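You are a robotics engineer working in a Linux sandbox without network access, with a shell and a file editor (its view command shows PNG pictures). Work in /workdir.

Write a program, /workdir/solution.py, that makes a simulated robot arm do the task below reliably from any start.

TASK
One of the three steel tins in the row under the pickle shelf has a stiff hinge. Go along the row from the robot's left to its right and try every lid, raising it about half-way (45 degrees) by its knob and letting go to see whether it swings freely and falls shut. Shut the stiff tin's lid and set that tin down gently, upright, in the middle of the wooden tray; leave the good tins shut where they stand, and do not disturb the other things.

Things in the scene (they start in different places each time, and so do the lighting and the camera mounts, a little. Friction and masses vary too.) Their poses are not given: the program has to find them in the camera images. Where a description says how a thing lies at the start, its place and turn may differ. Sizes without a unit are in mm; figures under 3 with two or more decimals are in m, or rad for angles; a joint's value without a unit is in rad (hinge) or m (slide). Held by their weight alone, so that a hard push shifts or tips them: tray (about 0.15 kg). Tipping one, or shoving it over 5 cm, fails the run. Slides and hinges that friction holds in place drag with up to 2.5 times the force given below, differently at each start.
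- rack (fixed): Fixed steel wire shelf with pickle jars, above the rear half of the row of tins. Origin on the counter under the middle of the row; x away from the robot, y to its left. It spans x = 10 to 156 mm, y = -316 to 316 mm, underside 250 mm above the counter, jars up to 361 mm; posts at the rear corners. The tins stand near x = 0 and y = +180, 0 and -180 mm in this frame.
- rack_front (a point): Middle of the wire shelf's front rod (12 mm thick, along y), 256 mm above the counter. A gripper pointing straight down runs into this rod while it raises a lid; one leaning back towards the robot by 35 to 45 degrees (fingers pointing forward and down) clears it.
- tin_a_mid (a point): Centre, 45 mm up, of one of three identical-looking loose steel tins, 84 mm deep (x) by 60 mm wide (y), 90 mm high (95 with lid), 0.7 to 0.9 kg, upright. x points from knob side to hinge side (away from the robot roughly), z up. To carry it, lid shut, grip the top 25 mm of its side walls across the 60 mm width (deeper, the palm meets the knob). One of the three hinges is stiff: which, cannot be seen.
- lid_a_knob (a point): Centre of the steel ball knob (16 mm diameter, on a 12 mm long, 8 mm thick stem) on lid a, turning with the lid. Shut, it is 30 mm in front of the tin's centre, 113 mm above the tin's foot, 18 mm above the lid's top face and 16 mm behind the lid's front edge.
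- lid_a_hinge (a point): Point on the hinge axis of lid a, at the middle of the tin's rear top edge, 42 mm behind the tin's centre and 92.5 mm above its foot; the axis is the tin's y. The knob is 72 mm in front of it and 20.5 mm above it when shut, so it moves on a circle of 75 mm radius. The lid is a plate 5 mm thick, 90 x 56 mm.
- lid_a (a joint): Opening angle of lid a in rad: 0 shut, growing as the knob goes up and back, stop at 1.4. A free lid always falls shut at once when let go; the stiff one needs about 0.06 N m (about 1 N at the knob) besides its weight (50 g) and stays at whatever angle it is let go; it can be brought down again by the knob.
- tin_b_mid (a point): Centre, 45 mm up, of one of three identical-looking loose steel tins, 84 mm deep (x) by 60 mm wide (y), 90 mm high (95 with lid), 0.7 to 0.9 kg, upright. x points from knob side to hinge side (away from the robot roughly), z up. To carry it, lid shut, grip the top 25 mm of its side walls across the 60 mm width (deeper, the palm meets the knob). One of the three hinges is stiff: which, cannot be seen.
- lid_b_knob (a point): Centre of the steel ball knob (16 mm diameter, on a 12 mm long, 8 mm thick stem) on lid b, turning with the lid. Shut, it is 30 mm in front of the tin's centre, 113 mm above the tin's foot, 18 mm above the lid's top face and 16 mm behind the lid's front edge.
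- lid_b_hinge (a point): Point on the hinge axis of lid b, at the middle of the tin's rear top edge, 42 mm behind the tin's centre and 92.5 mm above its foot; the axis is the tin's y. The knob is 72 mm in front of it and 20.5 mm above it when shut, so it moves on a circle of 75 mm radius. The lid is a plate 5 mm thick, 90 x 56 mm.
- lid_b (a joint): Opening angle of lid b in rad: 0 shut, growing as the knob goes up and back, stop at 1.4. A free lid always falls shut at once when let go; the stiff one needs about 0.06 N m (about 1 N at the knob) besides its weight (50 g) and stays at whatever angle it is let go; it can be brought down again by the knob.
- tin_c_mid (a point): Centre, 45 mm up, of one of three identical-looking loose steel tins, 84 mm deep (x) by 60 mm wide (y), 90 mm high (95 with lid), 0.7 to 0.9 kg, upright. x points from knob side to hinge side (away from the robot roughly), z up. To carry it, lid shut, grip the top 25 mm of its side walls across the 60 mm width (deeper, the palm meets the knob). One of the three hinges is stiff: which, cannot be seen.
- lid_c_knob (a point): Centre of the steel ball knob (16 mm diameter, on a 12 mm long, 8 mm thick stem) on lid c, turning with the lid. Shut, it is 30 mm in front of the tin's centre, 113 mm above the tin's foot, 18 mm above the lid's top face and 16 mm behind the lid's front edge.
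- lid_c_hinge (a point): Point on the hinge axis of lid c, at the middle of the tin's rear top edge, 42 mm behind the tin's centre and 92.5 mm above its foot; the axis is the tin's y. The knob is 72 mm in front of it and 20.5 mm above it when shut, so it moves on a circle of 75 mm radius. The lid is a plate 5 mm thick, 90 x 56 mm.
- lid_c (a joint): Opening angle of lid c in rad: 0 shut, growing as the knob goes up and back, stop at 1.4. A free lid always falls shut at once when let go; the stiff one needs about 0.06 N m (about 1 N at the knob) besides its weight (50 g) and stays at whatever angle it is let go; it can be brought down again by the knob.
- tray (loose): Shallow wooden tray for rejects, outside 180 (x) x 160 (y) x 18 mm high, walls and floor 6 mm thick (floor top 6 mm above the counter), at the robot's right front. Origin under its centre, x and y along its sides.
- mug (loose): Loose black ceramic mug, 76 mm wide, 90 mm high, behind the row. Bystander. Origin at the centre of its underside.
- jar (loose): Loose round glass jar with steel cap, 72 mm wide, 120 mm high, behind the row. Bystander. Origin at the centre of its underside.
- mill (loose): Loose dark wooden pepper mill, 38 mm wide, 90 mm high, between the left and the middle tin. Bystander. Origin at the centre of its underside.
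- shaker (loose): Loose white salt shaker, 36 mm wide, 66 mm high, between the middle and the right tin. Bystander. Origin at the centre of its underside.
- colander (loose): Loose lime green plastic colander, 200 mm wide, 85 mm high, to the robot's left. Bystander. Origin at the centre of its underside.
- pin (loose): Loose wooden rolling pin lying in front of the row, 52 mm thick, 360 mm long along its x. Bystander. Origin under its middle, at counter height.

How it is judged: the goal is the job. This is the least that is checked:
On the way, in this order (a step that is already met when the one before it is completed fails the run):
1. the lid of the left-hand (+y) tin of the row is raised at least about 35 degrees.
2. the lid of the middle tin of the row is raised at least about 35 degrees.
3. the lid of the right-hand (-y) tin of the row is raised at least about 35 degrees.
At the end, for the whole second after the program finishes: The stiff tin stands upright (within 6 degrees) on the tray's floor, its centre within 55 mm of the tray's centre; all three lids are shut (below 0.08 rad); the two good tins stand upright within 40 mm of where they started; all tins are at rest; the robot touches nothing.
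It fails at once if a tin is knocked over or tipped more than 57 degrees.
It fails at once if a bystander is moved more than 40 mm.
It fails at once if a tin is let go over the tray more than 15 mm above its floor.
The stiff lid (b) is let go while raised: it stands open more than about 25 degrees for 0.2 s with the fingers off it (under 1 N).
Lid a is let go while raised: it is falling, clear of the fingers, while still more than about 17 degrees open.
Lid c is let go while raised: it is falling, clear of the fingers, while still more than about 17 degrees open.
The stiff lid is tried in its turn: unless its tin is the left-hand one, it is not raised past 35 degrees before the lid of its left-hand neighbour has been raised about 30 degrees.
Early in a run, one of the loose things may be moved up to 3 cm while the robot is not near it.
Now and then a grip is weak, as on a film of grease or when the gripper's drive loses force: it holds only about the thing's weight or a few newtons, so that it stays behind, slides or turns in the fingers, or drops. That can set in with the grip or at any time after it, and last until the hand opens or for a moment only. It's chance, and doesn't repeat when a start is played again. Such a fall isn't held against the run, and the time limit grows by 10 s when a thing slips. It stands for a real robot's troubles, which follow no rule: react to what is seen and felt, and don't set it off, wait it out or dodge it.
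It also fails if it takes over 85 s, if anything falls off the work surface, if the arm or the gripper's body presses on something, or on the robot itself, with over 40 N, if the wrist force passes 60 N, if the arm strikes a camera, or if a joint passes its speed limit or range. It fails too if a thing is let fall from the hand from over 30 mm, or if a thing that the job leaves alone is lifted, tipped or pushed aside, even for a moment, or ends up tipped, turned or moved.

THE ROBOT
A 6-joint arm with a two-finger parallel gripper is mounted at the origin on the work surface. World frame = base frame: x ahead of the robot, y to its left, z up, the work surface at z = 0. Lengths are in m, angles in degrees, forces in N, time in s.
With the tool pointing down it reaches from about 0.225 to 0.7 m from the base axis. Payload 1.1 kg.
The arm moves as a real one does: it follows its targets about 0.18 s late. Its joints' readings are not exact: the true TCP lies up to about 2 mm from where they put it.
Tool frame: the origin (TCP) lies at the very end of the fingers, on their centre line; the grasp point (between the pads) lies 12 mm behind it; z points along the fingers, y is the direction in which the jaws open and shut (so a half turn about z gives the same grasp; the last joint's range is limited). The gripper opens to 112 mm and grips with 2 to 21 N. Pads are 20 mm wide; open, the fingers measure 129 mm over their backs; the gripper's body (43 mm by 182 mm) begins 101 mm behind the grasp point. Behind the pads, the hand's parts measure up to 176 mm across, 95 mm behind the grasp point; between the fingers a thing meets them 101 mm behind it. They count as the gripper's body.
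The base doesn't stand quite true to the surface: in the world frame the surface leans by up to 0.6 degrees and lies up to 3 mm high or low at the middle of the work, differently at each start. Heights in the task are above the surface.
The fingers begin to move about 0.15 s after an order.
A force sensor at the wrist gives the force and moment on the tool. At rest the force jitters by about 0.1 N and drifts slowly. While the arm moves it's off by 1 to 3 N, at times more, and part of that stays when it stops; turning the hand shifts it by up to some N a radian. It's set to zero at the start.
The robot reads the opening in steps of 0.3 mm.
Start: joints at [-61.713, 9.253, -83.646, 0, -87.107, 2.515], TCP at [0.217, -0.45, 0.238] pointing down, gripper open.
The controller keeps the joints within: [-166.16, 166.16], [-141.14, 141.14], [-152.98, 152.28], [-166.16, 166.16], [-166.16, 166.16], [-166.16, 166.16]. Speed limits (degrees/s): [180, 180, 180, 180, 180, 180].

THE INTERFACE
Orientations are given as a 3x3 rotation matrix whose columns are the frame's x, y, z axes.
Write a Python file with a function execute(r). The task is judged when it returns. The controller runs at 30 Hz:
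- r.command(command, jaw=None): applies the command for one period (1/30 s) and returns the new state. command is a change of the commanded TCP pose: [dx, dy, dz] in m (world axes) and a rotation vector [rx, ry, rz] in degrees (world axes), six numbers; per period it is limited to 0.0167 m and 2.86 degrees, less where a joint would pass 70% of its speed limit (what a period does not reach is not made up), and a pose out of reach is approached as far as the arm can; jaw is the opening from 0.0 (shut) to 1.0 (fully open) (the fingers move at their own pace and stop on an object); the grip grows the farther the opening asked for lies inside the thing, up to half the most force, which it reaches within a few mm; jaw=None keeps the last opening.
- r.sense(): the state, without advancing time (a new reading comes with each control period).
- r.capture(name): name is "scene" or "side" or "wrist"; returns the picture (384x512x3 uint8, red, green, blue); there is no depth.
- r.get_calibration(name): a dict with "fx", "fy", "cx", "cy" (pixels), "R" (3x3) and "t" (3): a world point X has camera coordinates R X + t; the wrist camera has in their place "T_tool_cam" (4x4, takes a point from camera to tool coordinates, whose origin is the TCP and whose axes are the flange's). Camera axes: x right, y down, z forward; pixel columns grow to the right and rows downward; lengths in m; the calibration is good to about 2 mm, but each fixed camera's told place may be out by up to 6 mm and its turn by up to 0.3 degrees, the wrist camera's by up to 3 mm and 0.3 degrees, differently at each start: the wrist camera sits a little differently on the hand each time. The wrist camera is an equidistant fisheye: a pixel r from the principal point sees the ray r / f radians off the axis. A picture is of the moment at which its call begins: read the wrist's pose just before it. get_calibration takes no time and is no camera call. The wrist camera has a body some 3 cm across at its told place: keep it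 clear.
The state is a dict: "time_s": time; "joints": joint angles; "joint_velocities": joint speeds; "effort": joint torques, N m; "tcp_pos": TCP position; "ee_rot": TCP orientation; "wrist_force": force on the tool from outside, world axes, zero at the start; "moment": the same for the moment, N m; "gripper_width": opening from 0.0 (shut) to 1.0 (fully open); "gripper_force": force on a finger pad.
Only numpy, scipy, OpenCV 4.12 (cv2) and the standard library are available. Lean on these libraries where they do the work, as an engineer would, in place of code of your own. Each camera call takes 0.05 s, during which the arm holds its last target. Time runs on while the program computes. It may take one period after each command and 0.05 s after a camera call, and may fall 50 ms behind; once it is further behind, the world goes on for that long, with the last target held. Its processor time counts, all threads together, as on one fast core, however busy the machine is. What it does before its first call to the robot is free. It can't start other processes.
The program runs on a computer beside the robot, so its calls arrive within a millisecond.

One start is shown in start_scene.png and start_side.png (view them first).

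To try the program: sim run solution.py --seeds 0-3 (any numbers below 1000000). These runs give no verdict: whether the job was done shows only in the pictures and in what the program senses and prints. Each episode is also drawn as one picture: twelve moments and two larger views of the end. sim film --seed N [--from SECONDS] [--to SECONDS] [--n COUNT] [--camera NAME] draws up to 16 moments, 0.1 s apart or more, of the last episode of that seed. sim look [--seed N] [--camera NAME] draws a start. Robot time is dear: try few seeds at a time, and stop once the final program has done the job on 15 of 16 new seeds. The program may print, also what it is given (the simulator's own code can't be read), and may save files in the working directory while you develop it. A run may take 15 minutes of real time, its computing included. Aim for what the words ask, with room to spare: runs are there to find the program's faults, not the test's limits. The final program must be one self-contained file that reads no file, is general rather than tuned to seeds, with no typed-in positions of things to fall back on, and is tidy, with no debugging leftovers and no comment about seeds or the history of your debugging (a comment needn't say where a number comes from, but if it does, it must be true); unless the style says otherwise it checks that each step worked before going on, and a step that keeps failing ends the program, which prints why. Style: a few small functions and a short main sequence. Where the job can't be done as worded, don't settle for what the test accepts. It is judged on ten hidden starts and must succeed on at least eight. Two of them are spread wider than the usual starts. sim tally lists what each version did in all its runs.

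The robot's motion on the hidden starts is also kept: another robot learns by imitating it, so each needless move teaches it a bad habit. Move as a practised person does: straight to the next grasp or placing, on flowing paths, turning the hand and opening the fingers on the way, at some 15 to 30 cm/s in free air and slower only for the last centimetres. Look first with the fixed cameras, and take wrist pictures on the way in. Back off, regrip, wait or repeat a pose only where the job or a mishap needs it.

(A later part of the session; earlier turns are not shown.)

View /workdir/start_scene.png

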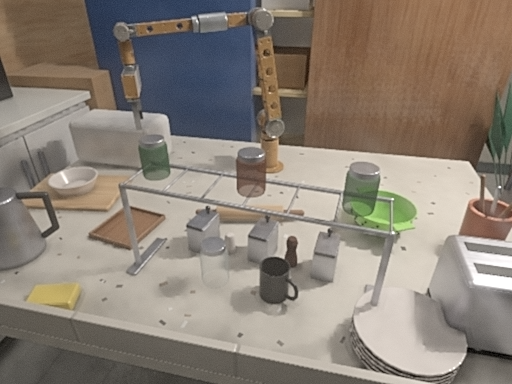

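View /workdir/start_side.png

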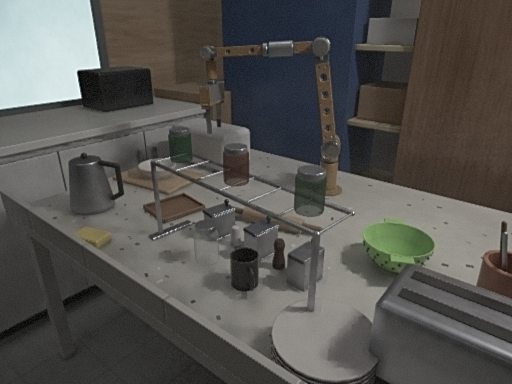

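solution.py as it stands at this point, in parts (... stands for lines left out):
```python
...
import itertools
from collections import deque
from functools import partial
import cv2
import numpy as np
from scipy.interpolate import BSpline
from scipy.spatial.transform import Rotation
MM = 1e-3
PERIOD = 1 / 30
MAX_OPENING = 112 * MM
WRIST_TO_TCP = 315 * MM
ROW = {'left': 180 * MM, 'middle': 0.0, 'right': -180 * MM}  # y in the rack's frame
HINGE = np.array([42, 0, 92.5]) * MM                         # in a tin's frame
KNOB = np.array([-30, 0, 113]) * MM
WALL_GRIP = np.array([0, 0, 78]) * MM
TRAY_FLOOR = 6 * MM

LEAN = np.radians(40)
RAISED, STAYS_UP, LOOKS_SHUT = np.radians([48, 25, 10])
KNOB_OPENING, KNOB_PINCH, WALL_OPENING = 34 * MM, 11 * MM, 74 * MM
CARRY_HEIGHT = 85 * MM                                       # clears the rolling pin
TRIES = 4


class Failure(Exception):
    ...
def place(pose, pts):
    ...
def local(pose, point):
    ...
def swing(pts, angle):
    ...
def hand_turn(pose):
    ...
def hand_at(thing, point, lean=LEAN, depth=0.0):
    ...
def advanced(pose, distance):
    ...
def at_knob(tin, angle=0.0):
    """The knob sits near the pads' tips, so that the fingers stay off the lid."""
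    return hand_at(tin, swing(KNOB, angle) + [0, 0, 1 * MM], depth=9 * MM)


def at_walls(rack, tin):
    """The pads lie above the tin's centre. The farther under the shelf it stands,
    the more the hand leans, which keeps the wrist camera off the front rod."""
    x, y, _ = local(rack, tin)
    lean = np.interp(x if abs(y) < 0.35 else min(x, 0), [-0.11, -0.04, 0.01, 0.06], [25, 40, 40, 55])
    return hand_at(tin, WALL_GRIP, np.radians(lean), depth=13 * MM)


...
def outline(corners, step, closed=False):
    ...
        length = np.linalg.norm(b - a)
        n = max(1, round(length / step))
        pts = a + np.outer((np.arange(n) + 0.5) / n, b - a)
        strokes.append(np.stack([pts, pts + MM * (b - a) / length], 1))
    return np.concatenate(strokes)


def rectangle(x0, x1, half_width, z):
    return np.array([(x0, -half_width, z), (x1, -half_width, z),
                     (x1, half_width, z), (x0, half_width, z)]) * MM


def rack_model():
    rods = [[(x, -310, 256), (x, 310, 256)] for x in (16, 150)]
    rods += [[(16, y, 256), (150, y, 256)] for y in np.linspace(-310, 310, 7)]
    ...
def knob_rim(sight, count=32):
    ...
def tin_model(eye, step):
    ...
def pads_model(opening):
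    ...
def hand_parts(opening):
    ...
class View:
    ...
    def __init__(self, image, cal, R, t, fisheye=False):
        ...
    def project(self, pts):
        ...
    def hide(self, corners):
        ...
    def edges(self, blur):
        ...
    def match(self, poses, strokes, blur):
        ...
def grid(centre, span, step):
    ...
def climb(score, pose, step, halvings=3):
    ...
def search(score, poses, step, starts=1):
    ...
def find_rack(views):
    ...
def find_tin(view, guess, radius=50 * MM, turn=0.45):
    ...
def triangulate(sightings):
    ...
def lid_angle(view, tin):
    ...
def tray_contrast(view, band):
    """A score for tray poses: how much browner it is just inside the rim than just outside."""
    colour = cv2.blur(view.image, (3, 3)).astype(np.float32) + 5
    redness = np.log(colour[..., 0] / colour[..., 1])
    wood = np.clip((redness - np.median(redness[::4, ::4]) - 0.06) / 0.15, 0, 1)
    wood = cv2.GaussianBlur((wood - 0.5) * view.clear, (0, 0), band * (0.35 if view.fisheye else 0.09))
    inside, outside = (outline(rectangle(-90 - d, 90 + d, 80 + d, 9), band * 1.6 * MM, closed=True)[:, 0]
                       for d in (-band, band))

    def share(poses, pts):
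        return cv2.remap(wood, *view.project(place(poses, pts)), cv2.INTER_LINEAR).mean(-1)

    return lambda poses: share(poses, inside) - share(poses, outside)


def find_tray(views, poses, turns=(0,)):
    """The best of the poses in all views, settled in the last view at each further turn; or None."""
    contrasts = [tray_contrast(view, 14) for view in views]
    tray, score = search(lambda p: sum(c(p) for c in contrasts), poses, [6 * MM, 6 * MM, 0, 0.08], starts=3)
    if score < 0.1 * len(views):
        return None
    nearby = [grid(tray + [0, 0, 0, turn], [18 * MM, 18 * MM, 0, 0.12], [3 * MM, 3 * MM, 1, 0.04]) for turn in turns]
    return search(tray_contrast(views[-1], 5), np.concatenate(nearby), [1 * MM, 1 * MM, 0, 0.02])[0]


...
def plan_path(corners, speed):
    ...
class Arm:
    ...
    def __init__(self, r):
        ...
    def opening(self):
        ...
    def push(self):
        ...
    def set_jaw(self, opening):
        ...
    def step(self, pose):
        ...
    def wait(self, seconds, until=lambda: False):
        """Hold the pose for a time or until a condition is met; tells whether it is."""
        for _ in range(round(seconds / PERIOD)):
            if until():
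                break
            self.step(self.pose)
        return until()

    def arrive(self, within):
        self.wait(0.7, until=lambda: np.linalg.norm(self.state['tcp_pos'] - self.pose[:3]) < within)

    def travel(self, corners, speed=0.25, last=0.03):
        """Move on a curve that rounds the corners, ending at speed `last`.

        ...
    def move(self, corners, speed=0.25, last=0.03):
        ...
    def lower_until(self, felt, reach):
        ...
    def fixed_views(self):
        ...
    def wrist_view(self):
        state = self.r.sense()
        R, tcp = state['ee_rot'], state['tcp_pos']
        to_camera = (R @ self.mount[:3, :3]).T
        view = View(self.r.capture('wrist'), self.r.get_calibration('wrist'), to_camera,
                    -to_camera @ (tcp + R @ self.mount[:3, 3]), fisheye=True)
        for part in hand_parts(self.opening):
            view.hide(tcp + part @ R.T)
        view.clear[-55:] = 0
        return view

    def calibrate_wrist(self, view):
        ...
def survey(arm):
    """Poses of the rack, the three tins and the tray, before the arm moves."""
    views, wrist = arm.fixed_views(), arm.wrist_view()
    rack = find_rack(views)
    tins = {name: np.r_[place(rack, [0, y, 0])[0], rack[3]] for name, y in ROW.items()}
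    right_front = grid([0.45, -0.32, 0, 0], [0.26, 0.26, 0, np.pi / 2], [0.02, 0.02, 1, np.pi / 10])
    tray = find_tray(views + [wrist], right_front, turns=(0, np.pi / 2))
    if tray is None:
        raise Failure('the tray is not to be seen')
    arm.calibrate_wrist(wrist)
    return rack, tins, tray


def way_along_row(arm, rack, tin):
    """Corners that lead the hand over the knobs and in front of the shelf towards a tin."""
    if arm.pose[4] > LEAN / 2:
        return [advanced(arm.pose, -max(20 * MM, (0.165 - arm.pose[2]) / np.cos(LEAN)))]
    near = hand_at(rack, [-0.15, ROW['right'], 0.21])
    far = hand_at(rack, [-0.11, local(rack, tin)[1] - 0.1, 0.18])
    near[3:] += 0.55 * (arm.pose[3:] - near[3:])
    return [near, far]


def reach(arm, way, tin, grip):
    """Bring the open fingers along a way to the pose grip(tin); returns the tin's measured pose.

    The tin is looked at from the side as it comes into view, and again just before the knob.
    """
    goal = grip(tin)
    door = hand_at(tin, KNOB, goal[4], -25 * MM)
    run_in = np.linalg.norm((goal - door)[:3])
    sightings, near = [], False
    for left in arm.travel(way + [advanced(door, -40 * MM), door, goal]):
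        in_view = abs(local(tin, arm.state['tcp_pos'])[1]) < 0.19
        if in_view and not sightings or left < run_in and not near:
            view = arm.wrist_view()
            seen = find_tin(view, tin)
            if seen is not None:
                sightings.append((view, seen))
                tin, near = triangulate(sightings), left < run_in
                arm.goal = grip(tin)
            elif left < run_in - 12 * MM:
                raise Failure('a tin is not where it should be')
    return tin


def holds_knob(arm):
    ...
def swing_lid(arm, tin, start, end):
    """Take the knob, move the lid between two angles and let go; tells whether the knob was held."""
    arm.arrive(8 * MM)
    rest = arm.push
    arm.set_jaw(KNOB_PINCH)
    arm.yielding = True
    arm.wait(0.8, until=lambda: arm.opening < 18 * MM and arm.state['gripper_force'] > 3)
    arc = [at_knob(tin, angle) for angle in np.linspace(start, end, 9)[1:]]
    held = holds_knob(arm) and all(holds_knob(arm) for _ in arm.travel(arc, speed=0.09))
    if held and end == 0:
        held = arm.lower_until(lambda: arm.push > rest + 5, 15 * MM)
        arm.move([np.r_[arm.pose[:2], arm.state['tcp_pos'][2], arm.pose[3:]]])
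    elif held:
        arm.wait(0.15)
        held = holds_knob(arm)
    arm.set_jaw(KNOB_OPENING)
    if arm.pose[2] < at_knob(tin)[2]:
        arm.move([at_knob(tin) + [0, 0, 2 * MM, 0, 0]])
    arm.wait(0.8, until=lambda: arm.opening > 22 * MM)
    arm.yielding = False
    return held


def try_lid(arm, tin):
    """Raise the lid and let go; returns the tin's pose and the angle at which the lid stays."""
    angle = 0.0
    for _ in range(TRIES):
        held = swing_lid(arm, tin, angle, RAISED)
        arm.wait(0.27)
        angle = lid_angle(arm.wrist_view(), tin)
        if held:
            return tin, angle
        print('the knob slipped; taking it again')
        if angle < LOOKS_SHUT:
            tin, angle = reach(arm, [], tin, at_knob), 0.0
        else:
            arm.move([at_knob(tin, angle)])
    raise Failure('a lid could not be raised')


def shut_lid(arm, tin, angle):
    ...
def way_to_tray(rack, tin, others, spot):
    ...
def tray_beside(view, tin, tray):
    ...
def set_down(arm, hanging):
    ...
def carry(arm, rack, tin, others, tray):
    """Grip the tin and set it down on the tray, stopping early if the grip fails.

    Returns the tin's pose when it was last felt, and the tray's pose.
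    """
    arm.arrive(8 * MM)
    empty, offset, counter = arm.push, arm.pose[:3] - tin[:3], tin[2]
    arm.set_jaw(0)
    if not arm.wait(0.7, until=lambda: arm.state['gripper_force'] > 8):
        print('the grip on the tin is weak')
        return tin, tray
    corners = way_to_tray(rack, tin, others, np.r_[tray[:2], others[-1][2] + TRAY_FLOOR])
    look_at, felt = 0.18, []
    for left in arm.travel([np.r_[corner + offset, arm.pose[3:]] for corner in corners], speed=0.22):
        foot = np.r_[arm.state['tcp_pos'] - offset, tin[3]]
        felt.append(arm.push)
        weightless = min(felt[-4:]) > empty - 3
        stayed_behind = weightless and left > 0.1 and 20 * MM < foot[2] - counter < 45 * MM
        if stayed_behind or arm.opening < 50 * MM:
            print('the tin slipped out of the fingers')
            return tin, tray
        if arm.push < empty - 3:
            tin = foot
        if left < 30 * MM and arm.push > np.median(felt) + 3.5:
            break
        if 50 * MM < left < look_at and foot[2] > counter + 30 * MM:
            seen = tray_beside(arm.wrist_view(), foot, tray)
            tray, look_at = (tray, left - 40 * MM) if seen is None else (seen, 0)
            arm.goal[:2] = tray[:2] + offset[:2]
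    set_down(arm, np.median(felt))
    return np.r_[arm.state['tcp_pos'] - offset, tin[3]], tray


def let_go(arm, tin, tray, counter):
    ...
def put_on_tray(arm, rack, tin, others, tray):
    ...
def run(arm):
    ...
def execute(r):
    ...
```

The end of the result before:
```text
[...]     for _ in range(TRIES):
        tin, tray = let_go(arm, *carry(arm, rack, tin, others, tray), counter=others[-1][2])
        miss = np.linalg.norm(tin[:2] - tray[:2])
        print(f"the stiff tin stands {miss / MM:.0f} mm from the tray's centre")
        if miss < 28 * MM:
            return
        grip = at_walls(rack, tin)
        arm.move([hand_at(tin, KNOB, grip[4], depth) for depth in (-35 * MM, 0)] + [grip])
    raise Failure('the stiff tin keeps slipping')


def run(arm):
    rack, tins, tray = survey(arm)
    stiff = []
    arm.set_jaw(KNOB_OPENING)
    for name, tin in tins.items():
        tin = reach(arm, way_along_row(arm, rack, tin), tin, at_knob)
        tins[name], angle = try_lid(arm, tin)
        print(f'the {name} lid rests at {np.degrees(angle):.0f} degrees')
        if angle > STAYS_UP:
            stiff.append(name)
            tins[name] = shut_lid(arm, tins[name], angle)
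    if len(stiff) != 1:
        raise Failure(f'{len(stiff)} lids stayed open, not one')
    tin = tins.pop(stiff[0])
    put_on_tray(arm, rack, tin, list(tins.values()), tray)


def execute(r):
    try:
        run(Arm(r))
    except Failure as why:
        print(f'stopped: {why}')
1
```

```bash
cd /workdir; python3 - <<'E'
s=open('solution.py').read()
def rep(a,b):
    global s
    assert a in s,a
    s=s.replace(a,b)
rep("RAISED, STAYS_UP, LOOKS_SHUT = np.radians([48, 25, 10])","RAISED, HIGH_ENOUGH, STAYS_UP, LOOKS_SHUT = np.radians([48, 39, 20, 10])")
rep('''        if held:
            return tin, angle''','''        if held and not STAYS_UP < angle < HIGH_ENOUGH:
            return tin, angle''')
rep("        view.clear[-55:] = 0\n","        view.clear[-55:] = 0  # the gripper's body\n")
rep("def arrive(self, within):","def arrive(self):");rep("self.pose[:3]) < within)","self.pose[:3]) < 8 * MM)");rep("arm.arrive(8 * MM)","arm.arrive()")
rep('''"""Poses of the rack, the three tins and the tray, before the arm moves."""''','''"""Before the arm moves: the rack, the places under it at which to look for tins, and the tray."""''')
rep("    nearby = [grid(tray + [0, 0, 0, turn], [18 * MM, 18 * MM, 0, 0.12], [3 * MM, 3 * MM, 1, 0.04]) for turn in turns]\n    return search(tray_contrast(views[-1], 5), np.concatenate(nearby), [1 * MM, 1 * MM, 0, 0.02])[0]","    nearby = grid(tray, [18 * MM, 18 * MM, 0, 0.12], [3 * MM, 3 * MM, 1, 0.04])\n    nearby = np.concatenate([nearby + [0, 0, 0, turn] for turn in turns])\n    return search(tray_contrast(views[-1], 5), nearby, [1 * MM, 1 * MM, 0, 0.02])[0]")
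rep('''how much browner it is just inside the rim than just outside."""''','''how much browner it is `band` mm inside the rim than as far outside."""''')
rep('''def rectangle(x0, x1, half_width, z):
''','''def rectangle(x0, x1, half_width, z):
    """Corners, in m, of a level rectangle given in mm."""
''')
rep('''    """Corners that lead the hand over the knobs and in front of the shelf towards a tin."""
''','''    """Corners that lead the hand towards a tin: from another tin back and over the knobs,
    from the upright start pose along the front of the shelf, leaning on the way."""
''')
rep('''    """The knob sits near the pads' tips, so that the fingers stay off the lid."""''','''    """Hand pose with the knob near the pads' tips, so that the fingers stay off the lid."""''')
rep('''    """The pads lie above the tin's centre. The farther under the shelf it stands,
    the more the hand leans, which keeps the wrist camera off the front rod."""''','''    """Hand pose with the pads above the tin's centre. The farther under the shelf it
    stands, the more the hand leans, which keeps the wrist camera off the front rod."""''')
rep("if in_view and not sightings or left < run_in and not near:","if (in_view and not sightings) or (left < run_in and not near):")
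open('solution.py','w').write(s)
E
sim run solution.py --seeds 100-107 | grep -v drawn | grep -v printed; sim tally | tail -2
```

```text
seed 100: ran (26.22 s, 0.27 s of it while the program computed)
  peaks (forces smoothed over 0.04 s; joint_speed as a share of its limit): {'wrist_N': 8.64, 'joint_speed': 0.46}
    the left lid rests at 46 degrees
    the middle lid rests at 0 degrees
    the right lid rests at 0 degrees
    the stiff tin stands 13 mm from the tray's centre
seed 101: ran (24.11 s, 0.29 s of it while the program computed)
  peaks (forces smoothed over 0.04 s; joint_speed as a share of its limit): {'wrist_N': 9.0, 'joint_speed': 0.45}
    the left lid rests at 7 degrees
    the middle lid rests at 46 degrees
    the right lid rests at 2 degrees
    the stiff tin stands 21 mm from the tray's centre
seed 102: ran (22.72 s, 0.27 s of it while the program computed)
  peaks (forces smoothed over 0.04 s; joint_speed as a share of its limit): {'wrist_N': 10.26, 'joint_speed': 0.36}
    the left lid rests at 4 degrees
    the middle lid rests at 3 degrees
    the right lid rests at 47 degrees
    the stiff tin stands 8 mm from the tray's centre
seed 103: ran (26.15 s, 0.3 s of it while the program computed)
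  peaks (forces smoothed over 0.04 s; joint_speed as a share of its limit): {'wrist_N': 9.73, 'joint_speed': 0.4}
    the left lid rests at 4 degrees
    the middle lid rests at 46 degrees
    the right lid rests at 3 degrees
    the stiff tin stands 6 mm from the tray's centre
seed 104: ran (22.28 s, 0.23 s of it while the program computed)
  peaks (forces smoothed over 0.04 s; joint_speed as a share of its limit): {'wrist_N': 9.21, 'joint_speed': 0.41}
    the left lid rests at 0 degrees
    the middle lid rests at 5 degrees
    the right lid rests at 47 degrees
    the stiff tin stands 8 mm from the tray's centre
seed 105: ran (25.81 s, 0.19 s of it while the program computed)
  peaks (forces smoothed over 0.04 s; joint_speed as a share of its limit): {'wrist_N': 9.49, 'joint_speed': 0.44}
    the left lid rests at 46 degrees
    the middle lid rests at 2 degrees
    the right lid rests at 0 degrees
    the stiff tin stands 14 mm from the tray's centre
seed 106: ran (22.09 s, 0.24 s of it while the program computed)
  peaks (forces smoothed over 0.04 s; joint_speed as a share of its limit): {'wrist_N': 9.92, 'joint_speed': 0.37}
    the left lid rests at 4 degrees
    the middle lid rests at 4 degrees
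    the right lid rests at 47 degrees
    the stiff tin stands 5 mm from the tray's centre
seed 107: ran (24.71 s, 0.29 s of it while the program computed)
  peaks (forces smoothed over 0.04 s; joint_speed as a share of its limit): {'wrist_N': 8.96, 'joint_speed': 0.63}
    the left lid rests at 5 degrees
    the middle lid rests at 47 degrees
    the right lid rests at 0 degrees
    the stiff tin stands 11 mm from the tray's centre
8 run
version 9, dev14.py: 1 runs, on seeds 14; peak wrist force 10 N, highest fall 38 mm, largest shift of a thing to be left alone 2 mm
version 10, solution.py as it stands: 8 runs, on seeds 100-107; peak wrist force 10 N, highest fall 0 mm, largest shift of a thing to be left alone 24 mm
```

```bash
cd /workdir; ls -t pics | head -12; python3 - <<'E'
import cv2,glob,numpy as np
ims=[cv2.imread(glob.glob(f'pics/film_*_{s}.png')[0])[675:] for s in range(100,108)]
cv2.imwrite('pics/z.png',np.vstack([np.hstack([i[:,:600] for i in ims[k:k+3]]+[ims[0][:,:600]*0]*(3-len(ims[k:k+3]))) for k in (0,3,6)]))
d=[]
for s in range(100,108):
    im=cv2.imread(glob.glob(f'pics/film_*_{s}.png')[0]);a=im[0:225,0:300];b=im[450:675,900:1200]
    z=np.dstack([cv2.cvtColor(b,6),cv2.cvtColor(b,6),cv2.cvtColor(a,6)])[95:195,70:260]
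    d.append(cv2.resize(z,None,fx=4,fy=4,interpolation=cv2.INTER_CUBIC))
cv2.imwrite('pics/z2.png',np.vstack([np.hstack(d[i:i+2]) for i in range(0,8,2)]))
E
```

View /workdir/pics/z.png

View /workdir/pics/z2.png

```text
film_41_107.png
film_41_106.png
film_41_105.png
film_41_104.png
film_41_103.png
film_41_102.png
film_41_101.png
film_41_100.png
part_1_13.png
z.png
film_33_14.png
film_32_13.png
```

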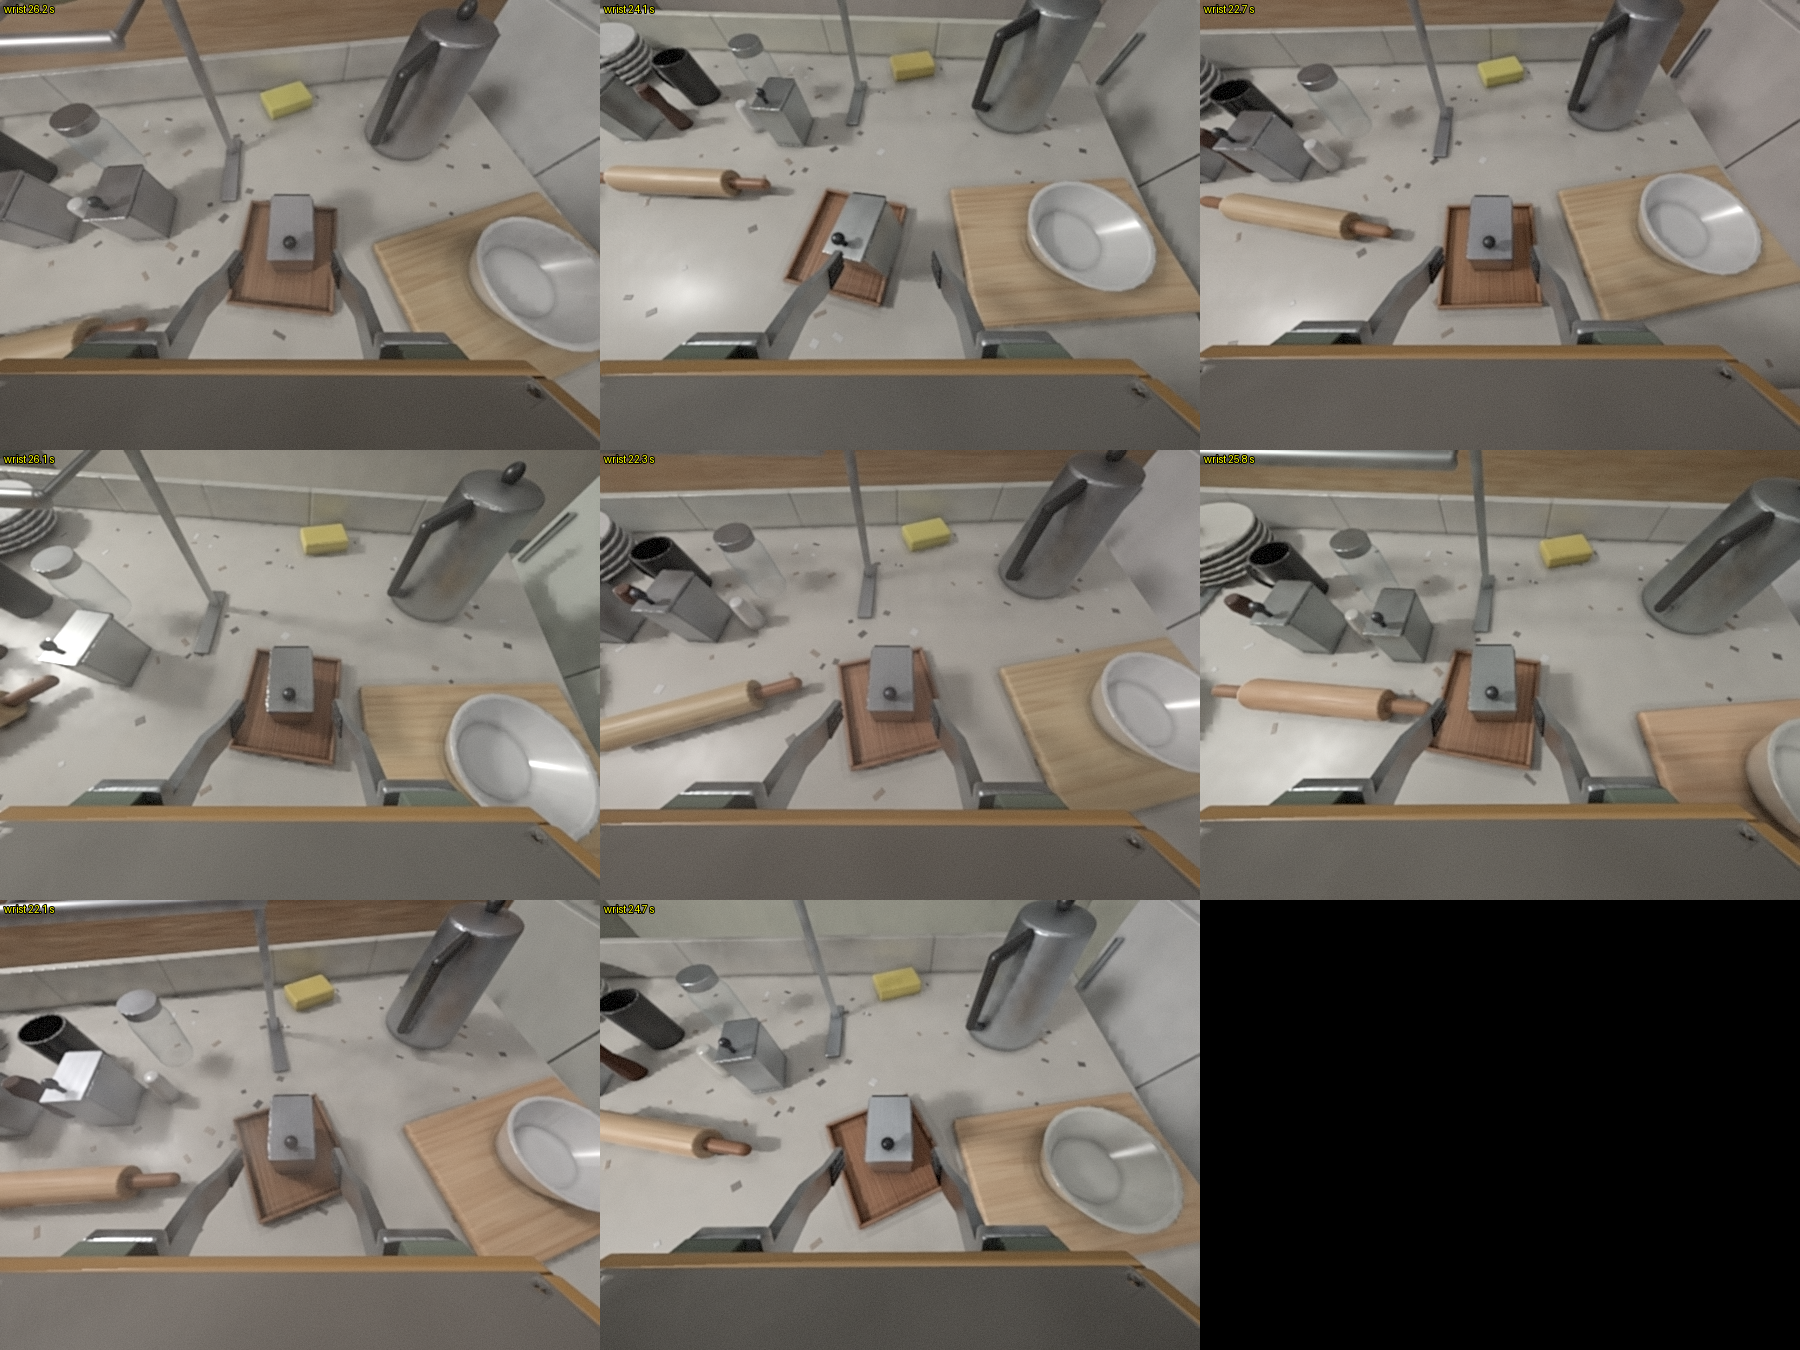

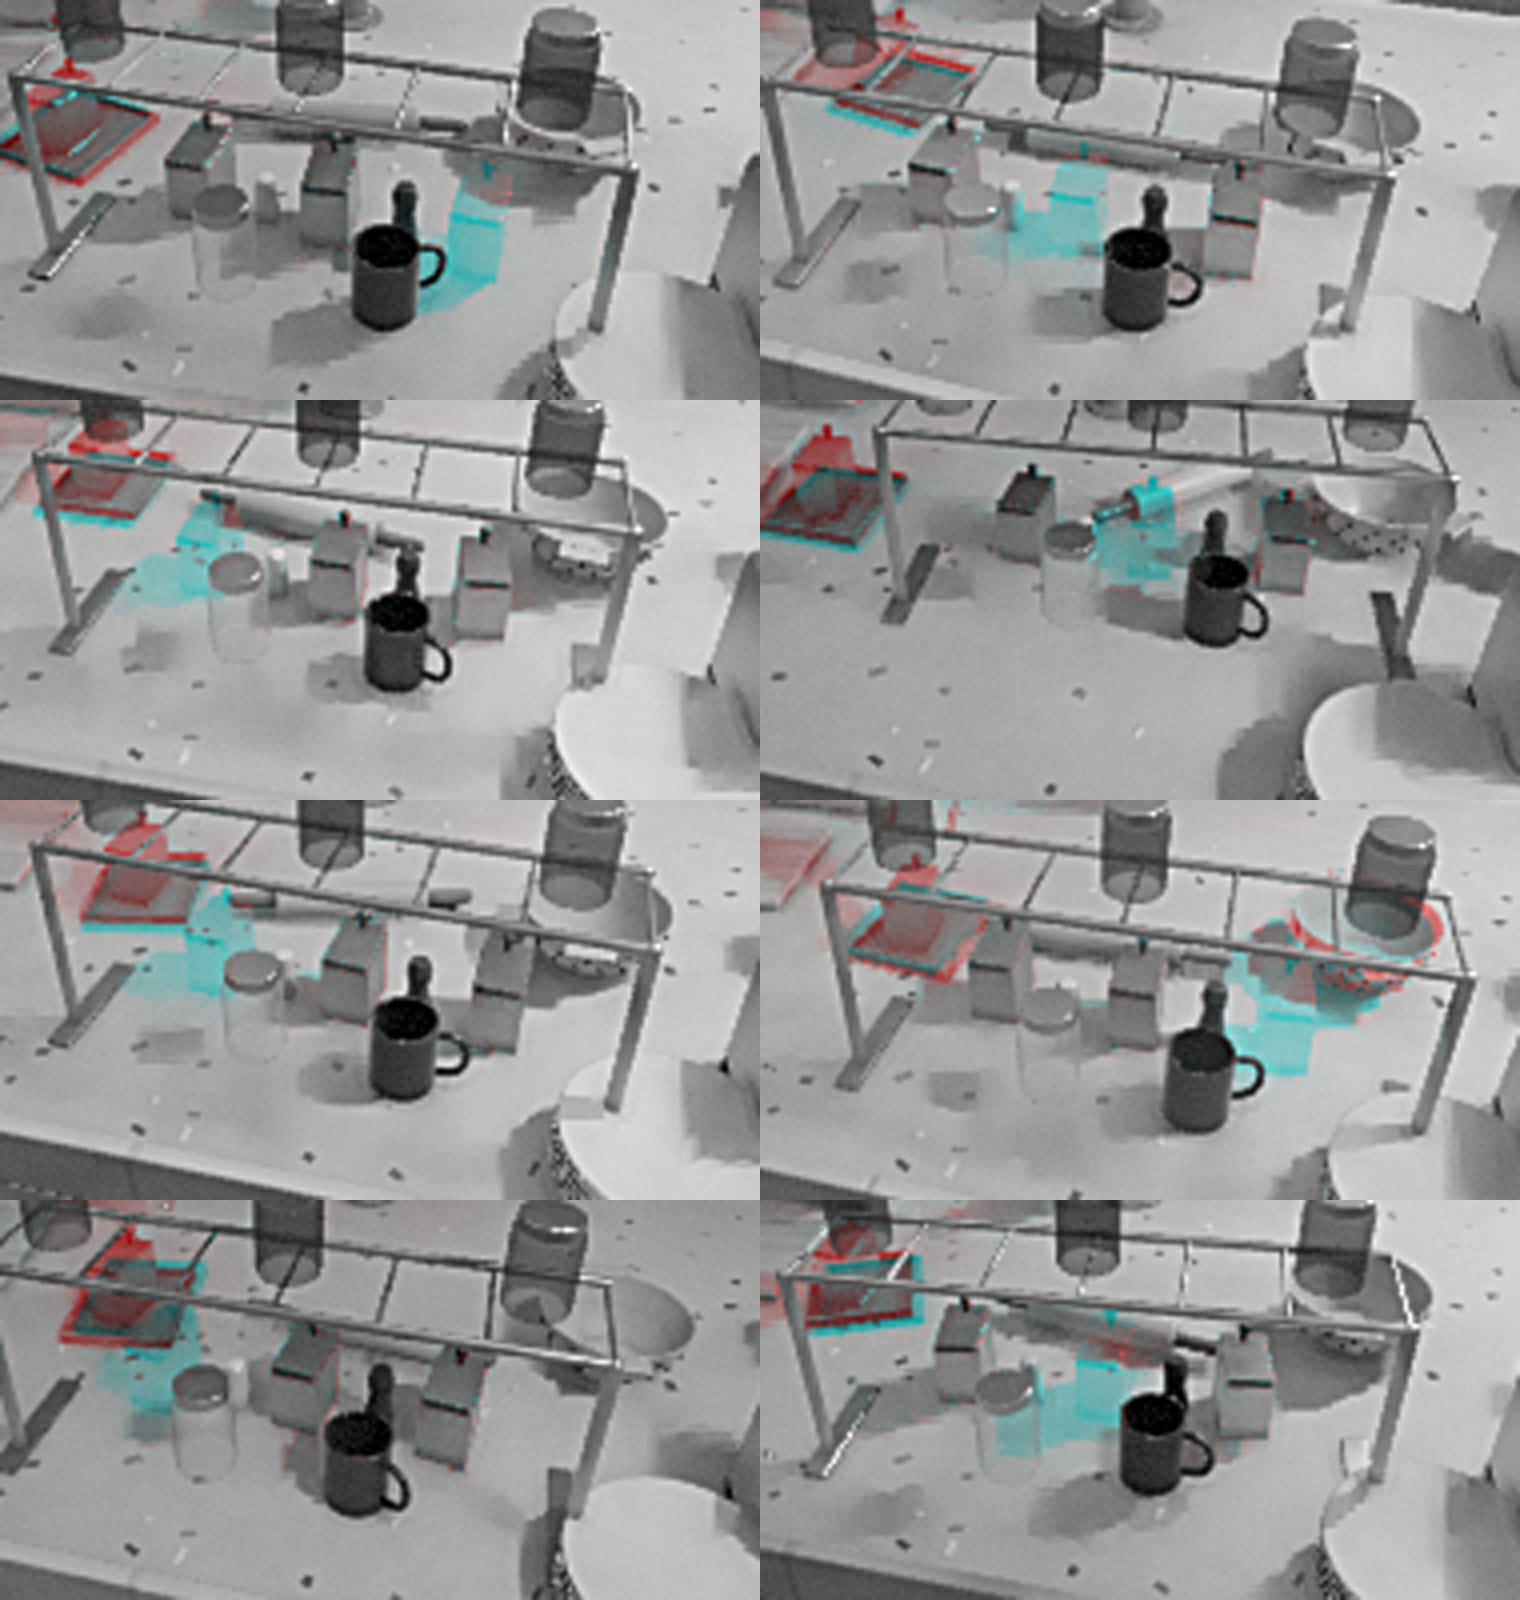

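```bash
cd /workdir; sim film --seed 105 --from 17.8 --to 21 --n 12 --camera wrist; sim film --seed 101 --from 20.4 --to 23.6 --n 16 --camera wrist
```

```text
picture: /workdir/pics/part_2_105.png
picture: /workdir/pics/part_3_101.png
```

View /workdir/pics/part_2_105.png

View /workdir/pics/part_3_101.png

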